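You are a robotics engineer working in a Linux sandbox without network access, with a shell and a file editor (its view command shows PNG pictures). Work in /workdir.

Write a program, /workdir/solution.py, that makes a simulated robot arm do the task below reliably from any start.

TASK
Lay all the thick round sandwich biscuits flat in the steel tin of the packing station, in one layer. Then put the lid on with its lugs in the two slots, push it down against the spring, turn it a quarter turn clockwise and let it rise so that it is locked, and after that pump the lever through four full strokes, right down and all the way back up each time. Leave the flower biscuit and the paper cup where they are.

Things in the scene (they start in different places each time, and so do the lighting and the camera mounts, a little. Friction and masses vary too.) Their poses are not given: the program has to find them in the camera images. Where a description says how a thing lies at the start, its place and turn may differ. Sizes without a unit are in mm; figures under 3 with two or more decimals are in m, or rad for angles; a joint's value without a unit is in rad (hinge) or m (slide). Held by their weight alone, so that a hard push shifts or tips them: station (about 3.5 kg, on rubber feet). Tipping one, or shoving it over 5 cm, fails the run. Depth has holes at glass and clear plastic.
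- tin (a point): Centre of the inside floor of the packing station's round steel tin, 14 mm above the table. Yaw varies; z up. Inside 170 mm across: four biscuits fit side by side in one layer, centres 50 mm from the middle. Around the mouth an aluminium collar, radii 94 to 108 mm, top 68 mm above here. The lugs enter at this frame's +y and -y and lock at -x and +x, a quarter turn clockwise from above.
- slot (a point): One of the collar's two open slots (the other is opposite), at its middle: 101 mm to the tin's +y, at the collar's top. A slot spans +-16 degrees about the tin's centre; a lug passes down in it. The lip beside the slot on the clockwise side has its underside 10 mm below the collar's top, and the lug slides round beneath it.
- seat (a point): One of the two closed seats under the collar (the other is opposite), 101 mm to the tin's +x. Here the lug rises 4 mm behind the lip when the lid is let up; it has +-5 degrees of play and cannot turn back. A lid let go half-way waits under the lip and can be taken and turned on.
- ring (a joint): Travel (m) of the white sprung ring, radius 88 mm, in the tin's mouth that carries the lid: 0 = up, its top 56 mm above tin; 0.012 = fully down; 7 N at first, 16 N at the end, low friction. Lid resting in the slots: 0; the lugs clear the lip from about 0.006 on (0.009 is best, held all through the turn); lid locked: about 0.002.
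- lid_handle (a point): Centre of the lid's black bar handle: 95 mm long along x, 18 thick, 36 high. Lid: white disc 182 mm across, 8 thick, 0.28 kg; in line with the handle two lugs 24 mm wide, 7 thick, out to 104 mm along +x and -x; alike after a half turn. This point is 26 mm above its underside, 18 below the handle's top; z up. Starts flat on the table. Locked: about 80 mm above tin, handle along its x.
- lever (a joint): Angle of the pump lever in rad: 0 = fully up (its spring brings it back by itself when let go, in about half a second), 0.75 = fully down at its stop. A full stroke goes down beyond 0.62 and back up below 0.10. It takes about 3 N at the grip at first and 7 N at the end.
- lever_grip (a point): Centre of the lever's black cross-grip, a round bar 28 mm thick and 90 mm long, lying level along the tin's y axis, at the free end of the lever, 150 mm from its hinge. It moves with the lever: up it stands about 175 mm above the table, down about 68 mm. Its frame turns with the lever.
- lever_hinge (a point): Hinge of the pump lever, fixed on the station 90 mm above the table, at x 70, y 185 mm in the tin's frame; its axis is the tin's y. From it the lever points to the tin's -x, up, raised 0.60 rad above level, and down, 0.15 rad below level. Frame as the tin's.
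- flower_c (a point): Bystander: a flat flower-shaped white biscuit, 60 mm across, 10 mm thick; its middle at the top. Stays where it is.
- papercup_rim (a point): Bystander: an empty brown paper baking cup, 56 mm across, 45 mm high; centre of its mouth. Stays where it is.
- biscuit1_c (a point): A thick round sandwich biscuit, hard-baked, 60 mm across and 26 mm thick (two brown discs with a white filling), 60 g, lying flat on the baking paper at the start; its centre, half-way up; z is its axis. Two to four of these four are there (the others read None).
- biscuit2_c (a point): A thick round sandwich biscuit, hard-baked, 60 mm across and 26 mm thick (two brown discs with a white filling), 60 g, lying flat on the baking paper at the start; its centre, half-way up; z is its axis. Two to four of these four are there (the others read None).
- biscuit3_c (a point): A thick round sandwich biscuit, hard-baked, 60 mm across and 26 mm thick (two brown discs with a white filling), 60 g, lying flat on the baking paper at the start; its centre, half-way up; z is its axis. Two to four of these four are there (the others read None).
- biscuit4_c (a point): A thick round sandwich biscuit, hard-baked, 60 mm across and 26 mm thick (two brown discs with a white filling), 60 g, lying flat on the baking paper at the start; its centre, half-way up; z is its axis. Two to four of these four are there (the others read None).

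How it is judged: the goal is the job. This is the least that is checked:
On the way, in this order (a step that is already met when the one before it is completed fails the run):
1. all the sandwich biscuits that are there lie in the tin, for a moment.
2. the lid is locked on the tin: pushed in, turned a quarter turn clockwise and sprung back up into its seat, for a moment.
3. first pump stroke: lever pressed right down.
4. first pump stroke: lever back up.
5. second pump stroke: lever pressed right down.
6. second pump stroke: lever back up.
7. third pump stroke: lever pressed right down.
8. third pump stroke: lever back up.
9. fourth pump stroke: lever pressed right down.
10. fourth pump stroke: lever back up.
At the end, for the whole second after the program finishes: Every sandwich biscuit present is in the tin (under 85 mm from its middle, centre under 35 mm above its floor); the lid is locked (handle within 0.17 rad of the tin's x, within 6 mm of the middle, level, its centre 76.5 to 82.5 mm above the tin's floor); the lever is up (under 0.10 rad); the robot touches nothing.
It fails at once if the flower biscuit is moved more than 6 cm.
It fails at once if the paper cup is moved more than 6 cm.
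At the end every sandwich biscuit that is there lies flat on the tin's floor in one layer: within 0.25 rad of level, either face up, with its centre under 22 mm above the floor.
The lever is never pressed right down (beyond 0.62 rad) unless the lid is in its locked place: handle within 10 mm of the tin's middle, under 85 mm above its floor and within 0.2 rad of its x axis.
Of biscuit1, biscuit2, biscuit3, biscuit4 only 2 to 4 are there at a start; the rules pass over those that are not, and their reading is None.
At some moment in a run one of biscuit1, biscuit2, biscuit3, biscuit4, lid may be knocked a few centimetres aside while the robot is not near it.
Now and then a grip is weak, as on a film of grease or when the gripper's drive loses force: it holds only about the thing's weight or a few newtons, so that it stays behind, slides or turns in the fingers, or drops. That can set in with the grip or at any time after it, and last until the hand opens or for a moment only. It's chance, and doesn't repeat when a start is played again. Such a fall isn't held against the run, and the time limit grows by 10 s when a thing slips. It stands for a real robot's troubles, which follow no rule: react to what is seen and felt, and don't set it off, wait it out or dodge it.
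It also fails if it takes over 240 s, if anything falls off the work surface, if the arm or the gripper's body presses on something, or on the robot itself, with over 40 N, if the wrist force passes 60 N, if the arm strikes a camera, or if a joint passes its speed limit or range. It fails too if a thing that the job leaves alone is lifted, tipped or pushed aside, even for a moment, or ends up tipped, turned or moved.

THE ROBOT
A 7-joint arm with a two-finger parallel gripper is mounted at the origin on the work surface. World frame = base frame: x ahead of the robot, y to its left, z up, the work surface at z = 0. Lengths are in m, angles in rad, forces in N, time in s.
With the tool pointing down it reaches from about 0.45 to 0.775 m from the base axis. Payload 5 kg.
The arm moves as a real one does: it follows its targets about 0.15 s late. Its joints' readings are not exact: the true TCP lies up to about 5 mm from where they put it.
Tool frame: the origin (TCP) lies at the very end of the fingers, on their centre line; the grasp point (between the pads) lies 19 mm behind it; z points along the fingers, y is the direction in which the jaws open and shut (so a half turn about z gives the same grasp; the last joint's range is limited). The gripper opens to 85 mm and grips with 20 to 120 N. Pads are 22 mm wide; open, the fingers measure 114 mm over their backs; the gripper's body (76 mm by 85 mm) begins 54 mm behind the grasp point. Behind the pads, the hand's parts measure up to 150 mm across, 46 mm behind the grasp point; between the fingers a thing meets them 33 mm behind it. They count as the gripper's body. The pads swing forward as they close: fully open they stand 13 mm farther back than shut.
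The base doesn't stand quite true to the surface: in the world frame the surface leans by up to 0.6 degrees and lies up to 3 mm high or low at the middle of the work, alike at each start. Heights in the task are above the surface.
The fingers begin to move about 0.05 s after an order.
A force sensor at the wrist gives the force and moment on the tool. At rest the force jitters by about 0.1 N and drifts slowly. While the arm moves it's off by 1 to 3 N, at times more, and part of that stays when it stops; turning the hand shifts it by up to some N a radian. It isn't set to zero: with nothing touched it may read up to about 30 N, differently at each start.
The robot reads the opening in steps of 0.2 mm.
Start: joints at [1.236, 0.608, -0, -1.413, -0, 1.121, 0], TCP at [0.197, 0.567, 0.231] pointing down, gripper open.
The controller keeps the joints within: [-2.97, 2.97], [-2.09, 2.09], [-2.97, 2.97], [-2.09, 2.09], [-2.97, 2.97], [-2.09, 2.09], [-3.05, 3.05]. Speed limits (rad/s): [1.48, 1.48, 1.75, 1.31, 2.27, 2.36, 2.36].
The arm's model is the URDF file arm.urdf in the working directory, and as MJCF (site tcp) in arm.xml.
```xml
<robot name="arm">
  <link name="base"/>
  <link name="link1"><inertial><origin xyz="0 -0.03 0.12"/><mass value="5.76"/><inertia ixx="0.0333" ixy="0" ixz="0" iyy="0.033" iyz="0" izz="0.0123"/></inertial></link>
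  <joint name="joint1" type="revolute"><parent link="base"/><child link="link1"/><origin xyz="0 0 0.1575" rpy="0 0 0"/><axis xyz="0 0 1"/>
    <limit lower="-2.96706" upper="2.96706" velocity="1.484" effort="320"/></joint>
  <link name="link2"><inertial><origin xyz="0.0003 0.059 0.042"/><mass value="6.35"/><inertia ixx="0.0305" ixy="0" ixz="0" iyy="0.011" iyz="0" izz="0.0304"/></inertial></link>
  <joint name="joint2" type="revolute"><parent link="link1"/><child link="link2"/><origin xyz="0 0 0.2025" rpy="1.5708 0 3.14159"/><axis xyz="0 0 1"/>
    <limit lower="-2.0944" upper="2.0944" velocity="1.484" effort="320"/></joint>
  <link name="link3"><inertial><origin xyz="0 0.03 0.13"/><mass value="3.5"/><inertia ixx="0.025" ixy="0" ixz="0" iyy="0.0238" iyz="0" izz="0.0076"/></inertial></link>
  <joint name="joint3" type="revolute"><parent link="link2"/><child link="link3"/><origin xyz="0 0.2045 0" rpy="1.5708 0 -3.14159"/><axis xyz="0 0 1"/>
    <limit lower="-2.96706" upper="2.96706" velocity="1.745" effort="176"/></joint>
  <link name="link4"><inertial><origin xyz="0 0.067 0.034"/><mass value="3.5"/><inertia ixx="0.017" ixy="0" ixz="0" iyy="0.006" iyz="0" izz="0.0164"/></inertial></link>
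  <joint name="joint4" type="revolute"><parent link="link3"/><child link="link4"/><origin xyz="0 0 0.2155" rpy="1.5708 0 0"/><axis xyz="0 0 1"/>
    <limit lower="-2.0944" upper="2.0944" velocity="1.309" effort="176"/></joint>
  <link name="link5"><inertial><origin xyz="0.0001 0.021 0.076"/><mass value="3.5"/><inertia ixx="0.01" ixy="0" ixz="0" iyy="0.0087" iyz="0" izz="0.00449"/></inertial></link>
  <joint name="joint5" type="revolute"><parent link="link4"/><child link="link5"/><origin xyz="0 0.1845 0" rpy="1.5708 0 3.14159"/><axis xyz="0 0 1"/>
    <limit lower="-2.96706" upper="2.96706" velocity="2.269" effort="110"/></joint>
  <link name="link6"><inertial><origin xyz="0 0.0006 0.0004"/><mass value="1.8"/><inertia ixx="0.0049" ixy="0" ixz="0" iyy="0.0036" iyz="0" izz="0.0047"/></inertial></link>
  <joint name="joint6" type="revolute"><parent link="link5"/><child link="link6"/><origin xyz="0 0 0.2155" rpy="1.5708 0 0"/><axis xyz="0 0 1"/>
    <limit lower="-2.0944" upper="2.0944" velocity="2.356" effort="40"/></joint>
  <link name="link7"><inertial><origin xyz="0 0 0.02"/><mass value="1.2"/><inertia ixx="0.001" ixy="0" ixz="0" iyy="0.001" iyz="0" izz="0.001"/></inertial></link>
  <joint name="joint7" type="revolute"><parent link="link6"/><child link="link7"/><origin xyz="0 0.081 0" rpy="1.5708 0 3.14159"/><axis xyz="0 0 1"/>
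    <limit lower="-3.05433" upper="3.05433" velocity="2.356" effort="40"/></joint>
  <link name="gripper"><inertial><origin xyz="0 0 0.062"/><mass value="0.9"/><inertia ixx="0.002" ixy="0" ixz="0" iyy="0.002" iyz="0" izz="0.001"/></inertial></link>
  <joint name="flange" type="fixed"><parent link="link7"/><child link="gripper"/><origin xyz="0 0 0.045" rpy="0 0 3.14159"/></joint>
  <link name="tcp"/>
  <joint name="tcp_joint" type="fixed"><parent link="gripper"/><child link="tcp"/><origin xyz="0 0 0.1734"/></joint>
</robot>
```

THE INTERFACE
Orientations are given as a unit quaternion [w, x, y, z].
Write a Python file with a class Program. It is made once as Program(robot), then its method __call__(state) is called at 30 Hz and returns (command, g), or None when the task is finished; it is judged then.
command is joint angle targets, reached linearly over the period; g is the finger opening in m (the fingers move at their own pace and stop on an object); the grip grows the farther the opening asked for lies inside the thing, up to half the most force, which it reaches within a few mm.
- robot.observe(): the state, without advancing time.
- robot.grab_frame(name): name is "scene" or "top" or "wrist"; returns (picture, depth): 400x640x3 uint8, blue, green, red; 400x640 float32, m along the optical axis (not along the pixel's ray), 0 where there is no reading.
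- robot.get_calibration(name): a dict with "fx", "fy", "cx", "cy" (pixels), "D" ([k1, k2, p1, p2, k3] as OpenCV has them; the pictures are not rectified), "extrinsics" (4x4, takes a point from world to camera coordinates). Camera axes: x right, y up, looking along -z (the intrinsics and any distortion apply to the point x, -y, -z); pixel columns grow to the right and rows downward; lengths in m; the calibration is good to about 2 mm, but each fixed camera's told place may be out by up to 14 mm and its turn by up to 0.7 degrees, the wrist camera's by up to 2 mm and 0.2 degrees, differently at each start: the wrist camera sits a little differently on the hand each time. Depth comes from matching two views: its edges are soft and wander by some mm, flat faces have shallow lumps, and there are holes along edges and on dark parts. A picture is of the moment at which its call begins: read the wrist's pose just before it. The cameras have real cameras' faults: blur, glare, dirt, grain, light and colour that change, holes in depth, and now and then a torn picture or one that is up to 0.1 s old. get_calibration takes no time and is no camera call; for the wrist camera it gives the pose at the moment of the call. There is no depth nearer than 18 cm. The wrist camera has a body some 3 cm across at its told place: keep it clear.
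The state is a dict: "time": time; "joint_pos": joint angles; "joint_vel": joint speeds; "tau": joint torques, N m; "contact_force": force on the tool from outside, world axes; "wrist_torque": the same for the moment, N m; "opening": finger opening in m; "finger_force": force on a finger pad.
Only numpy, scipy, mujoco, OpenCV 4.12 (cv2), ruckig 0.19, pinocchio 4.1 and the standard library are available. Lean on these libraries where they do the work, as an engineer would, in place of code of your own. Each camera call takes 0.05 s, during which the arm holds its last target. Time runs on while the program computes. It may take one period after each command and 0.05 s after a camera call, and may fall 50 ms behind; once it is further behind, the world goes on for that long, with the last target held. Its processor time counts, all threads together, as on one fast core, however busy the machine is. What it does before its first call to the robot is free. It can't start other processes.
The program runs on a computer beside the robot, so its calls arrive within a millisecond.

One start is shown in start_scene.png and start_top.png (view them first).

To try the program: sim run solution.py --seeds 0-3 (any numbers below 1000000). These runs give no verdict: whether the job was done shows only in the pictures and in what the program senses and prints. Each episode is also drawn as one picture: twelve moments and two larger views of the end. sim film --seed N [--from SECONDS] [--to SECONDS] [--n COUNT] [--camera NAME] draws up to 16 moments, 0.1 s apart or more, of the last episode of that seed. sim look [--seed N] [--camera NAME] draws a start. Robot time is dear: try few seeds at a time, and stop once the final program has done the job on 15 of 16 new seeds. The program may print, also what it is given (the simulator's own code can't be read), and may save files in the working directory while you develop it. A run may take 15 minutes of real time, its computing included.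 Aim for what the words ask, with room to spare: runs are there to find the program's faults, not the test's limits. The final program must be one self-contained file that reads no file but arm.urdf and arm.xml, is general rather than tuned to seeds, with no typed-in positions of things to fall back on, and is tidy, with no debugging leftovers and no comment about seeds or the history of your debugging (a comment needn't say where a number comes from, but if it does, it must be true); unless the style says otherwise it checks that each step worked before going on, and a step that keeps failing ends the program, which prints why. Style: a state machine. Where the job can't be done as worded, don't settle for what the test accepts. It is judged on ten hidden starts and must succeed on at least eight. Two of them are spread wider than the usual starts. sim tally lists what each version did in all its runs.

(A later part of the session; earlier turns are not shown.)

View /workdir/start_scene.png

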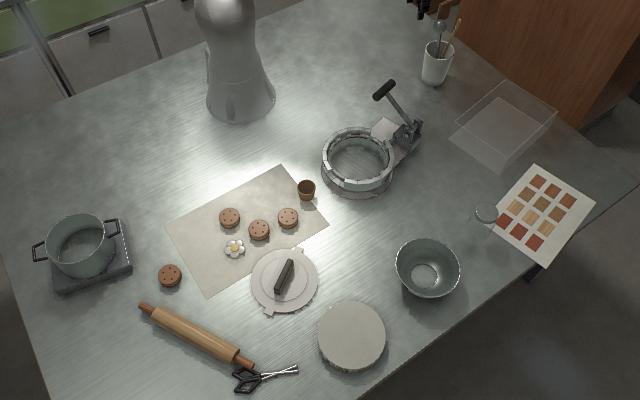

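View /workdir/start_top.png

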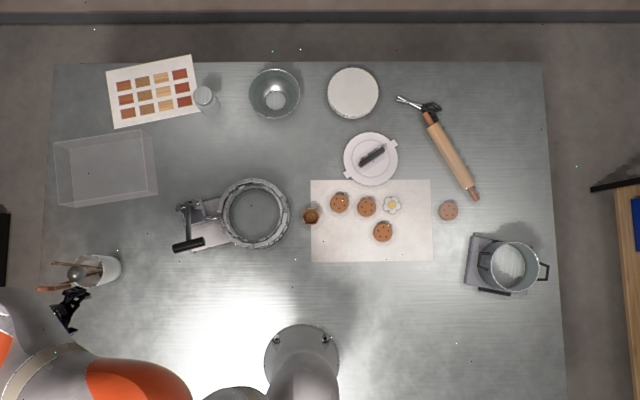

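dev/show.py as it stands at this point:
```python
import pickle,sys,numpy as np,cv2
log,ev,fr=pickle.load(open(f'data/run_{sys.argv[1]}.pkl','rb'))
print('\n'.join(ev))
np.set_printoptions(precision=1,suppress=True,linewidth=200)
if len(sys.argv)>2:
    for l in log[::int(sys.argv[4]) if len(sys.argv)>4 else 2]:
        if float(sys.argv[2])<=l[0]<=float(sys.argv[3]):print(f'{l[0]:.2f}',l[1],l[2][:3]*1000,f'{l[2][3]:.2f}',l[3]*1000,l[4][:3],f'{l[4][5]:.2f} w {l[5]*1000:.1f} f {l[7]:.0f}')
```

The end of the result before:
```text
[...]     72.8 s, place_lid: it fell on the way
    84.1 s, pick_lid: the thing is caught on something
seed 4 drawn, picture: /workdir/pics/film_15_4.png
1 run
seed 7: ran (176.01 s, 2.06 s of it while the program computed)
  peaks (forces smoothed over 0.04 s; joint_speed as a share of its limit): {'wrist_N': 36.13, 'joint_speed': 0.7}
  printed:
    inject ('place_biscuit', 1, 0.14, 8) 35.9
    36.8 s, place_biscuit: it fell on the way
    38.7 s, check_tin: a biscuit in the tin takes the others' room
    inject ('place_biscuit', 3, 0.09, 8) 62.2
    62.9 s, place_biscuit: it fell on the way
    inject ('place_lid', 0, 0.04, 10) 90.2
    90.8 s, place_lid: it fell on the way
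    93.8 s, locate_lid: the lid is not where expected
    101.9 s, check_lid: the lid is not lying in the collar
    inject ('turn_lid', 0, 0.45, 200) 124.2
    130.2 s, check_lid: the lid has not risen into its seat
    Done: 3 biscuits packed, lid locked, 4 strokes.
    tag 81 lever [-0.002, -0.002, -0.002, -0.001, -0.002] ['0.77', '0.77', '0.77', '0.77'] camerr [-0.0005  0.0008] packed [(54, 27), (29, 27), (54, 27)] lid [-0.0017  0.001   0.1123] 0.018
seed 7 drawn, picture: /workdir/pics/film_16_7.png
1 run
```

```bash
cd /workdir; ls data; python dev/show.py 81; sim film --seed 4 --from 71 --to 93.7 --n 16
```

View /workdir/pics/film_15_4.png

```text
run_1178.pkl
run_158.pkl
run_180.pkl
run_81.pkl
start_1799214388.529.pkl
start_1799214413.075.pkl
start_1799214413.111.pkl
start_1799214413.207.pkl
start_1799214413.239.pkl
start_1799214423.978.pkl
start_1799214424.018.pkl
start_1799214424.136.pkl
start_1799214424.825.pkl
wrist0.pkl
0.0 find_station 
0.1 calibrate  st [0.4714 0.0511 0.0042] -0.154
7.0 check_tin [] total 0 cand 5 st [0.4716 0.0512 0.0042] -0.147
7.8 locate_biscuit Biscuit(centre=array([ 0.4948, -0.3237,  0.0142]), axis=array([ 0.009 , -0.0159,  0.9998]), standing=False)
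10.1 pick_biscuit 
15.9 place_biscuit 
23.2 check_tin [array([0.0328, 0.0356, 0.0272])] total 3 cand 4 st [0.4714 0.0512 0.0042] -0.150
25.2 locate_biscuit Biscuit(centre=array([ 0.3241, -0.3848,  0.0139]), axis=array([ 0.0034, -0.0088,  1.    ]), standing=False)
27.3 locate_biscuit Biscuit(centre=array([ 0.3231, -0.3848,  0.014 ]), axis=array([ 0.0154, -0.0245,  0.9996]), standing=False)
28.5 pick_biscuit 
34.4 place_biscuit 
36.8 check_tin [array([0.0343, 0.0359, 0.0271])] total 3 cand 3 st [0.4715 0.0511 0.0043] -0.157
38.7 pick_biscuit 
44.7 place_biscuit 
50.4 check_tin [array([-0.0339, -0.0336,  0.0271]), array([0.0341, 0.0362, 0.0272])] total 3 cand 3 st [0.4715 0.0511 0.0043] -0.157
52.4 locate_biscuit Biscuit(centre=array([ 0.5231, -0.1916,  0.0151]), axis=array([ 0.0229, -0.0081,  0.9997]), standing=False)
55.1 pick_biscuit 
61.0 place_biscuit 
62.9 check_tin [array([-0.0409, -0.0341,  0.0271]), array([0.0342, 0.0432, 0.0272]), array([ 0.0212, -0.0199,  0.0271])] total 3 cand 2 st [0.4715 0.0512 0.0041] -0.150
64.7 locate_biscuit Biscuit(centre=array([ 0.5231, -0.1916,  0.0151]), axis=array([ 0.0229, -0.0081,  0.9997]), standing=False)
66.5 locate_biscuit Biscuit(centre=array([ 0.5231, -0.1916,  0.0151]), axis=array([ 0.0229, -0.0081,  0.9997]), standing=False)
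70.3 check_tin [array([-0.0423, -0.0338,  0.0271]), array([ 0.0211, -0.0202,  0.027 ]), array([0.0338, 0.0435, 0.0272])] total 3 cand 0 st [0.4713 0.0512 0.0043] -0.147
73.3 check_table 
76.8 locate_lid [ 0.2359 -0.2231  0.0452] tilt 0.005 left 1.883
81.2 pick_lid 
88.3 place_lid 
90.8 locate_lid 
93.8 locate_lid [0.0007 0.0005 0.1193] tilt 0.074 left 1.574
101.0 check_lid [ 0.0006 -0.0003  0.1192] tilt 0.074 left 1.568 st [0.4713 0.0512 0.0043] -0.147
101.9 pick_lid 
109.4 place_lid 
113.2 check_lid [-0.0007 -0.0003  0.1142] tilt 0.002 left 1.579 st [0.4713 0.0511 0.0043] -0.150
114.8 turn_lid 
128.5 check_lid [0.0012 0.0022 0.1083] tilt 0.001 left 0.519 st [0.4717 0.0513 0.0041] -0.157
130.2 turn_lid 
141.8 check_lid [-0.0017  0.001   0.1123] tilt 0.002 left 0.018 st [0.4715 0.0514 0.0041] -0.157
143.4 pump 
145.2 stroke reached 0.77
151.3 pump 
152.6 stroke reached 0.77
158.6 pump 
159.9 stroke reached 0.77
165.9 pump 
167.2 stroke reached 0.77
173.2 pump 
picture: /workdir/pics/part_1_4.png
```

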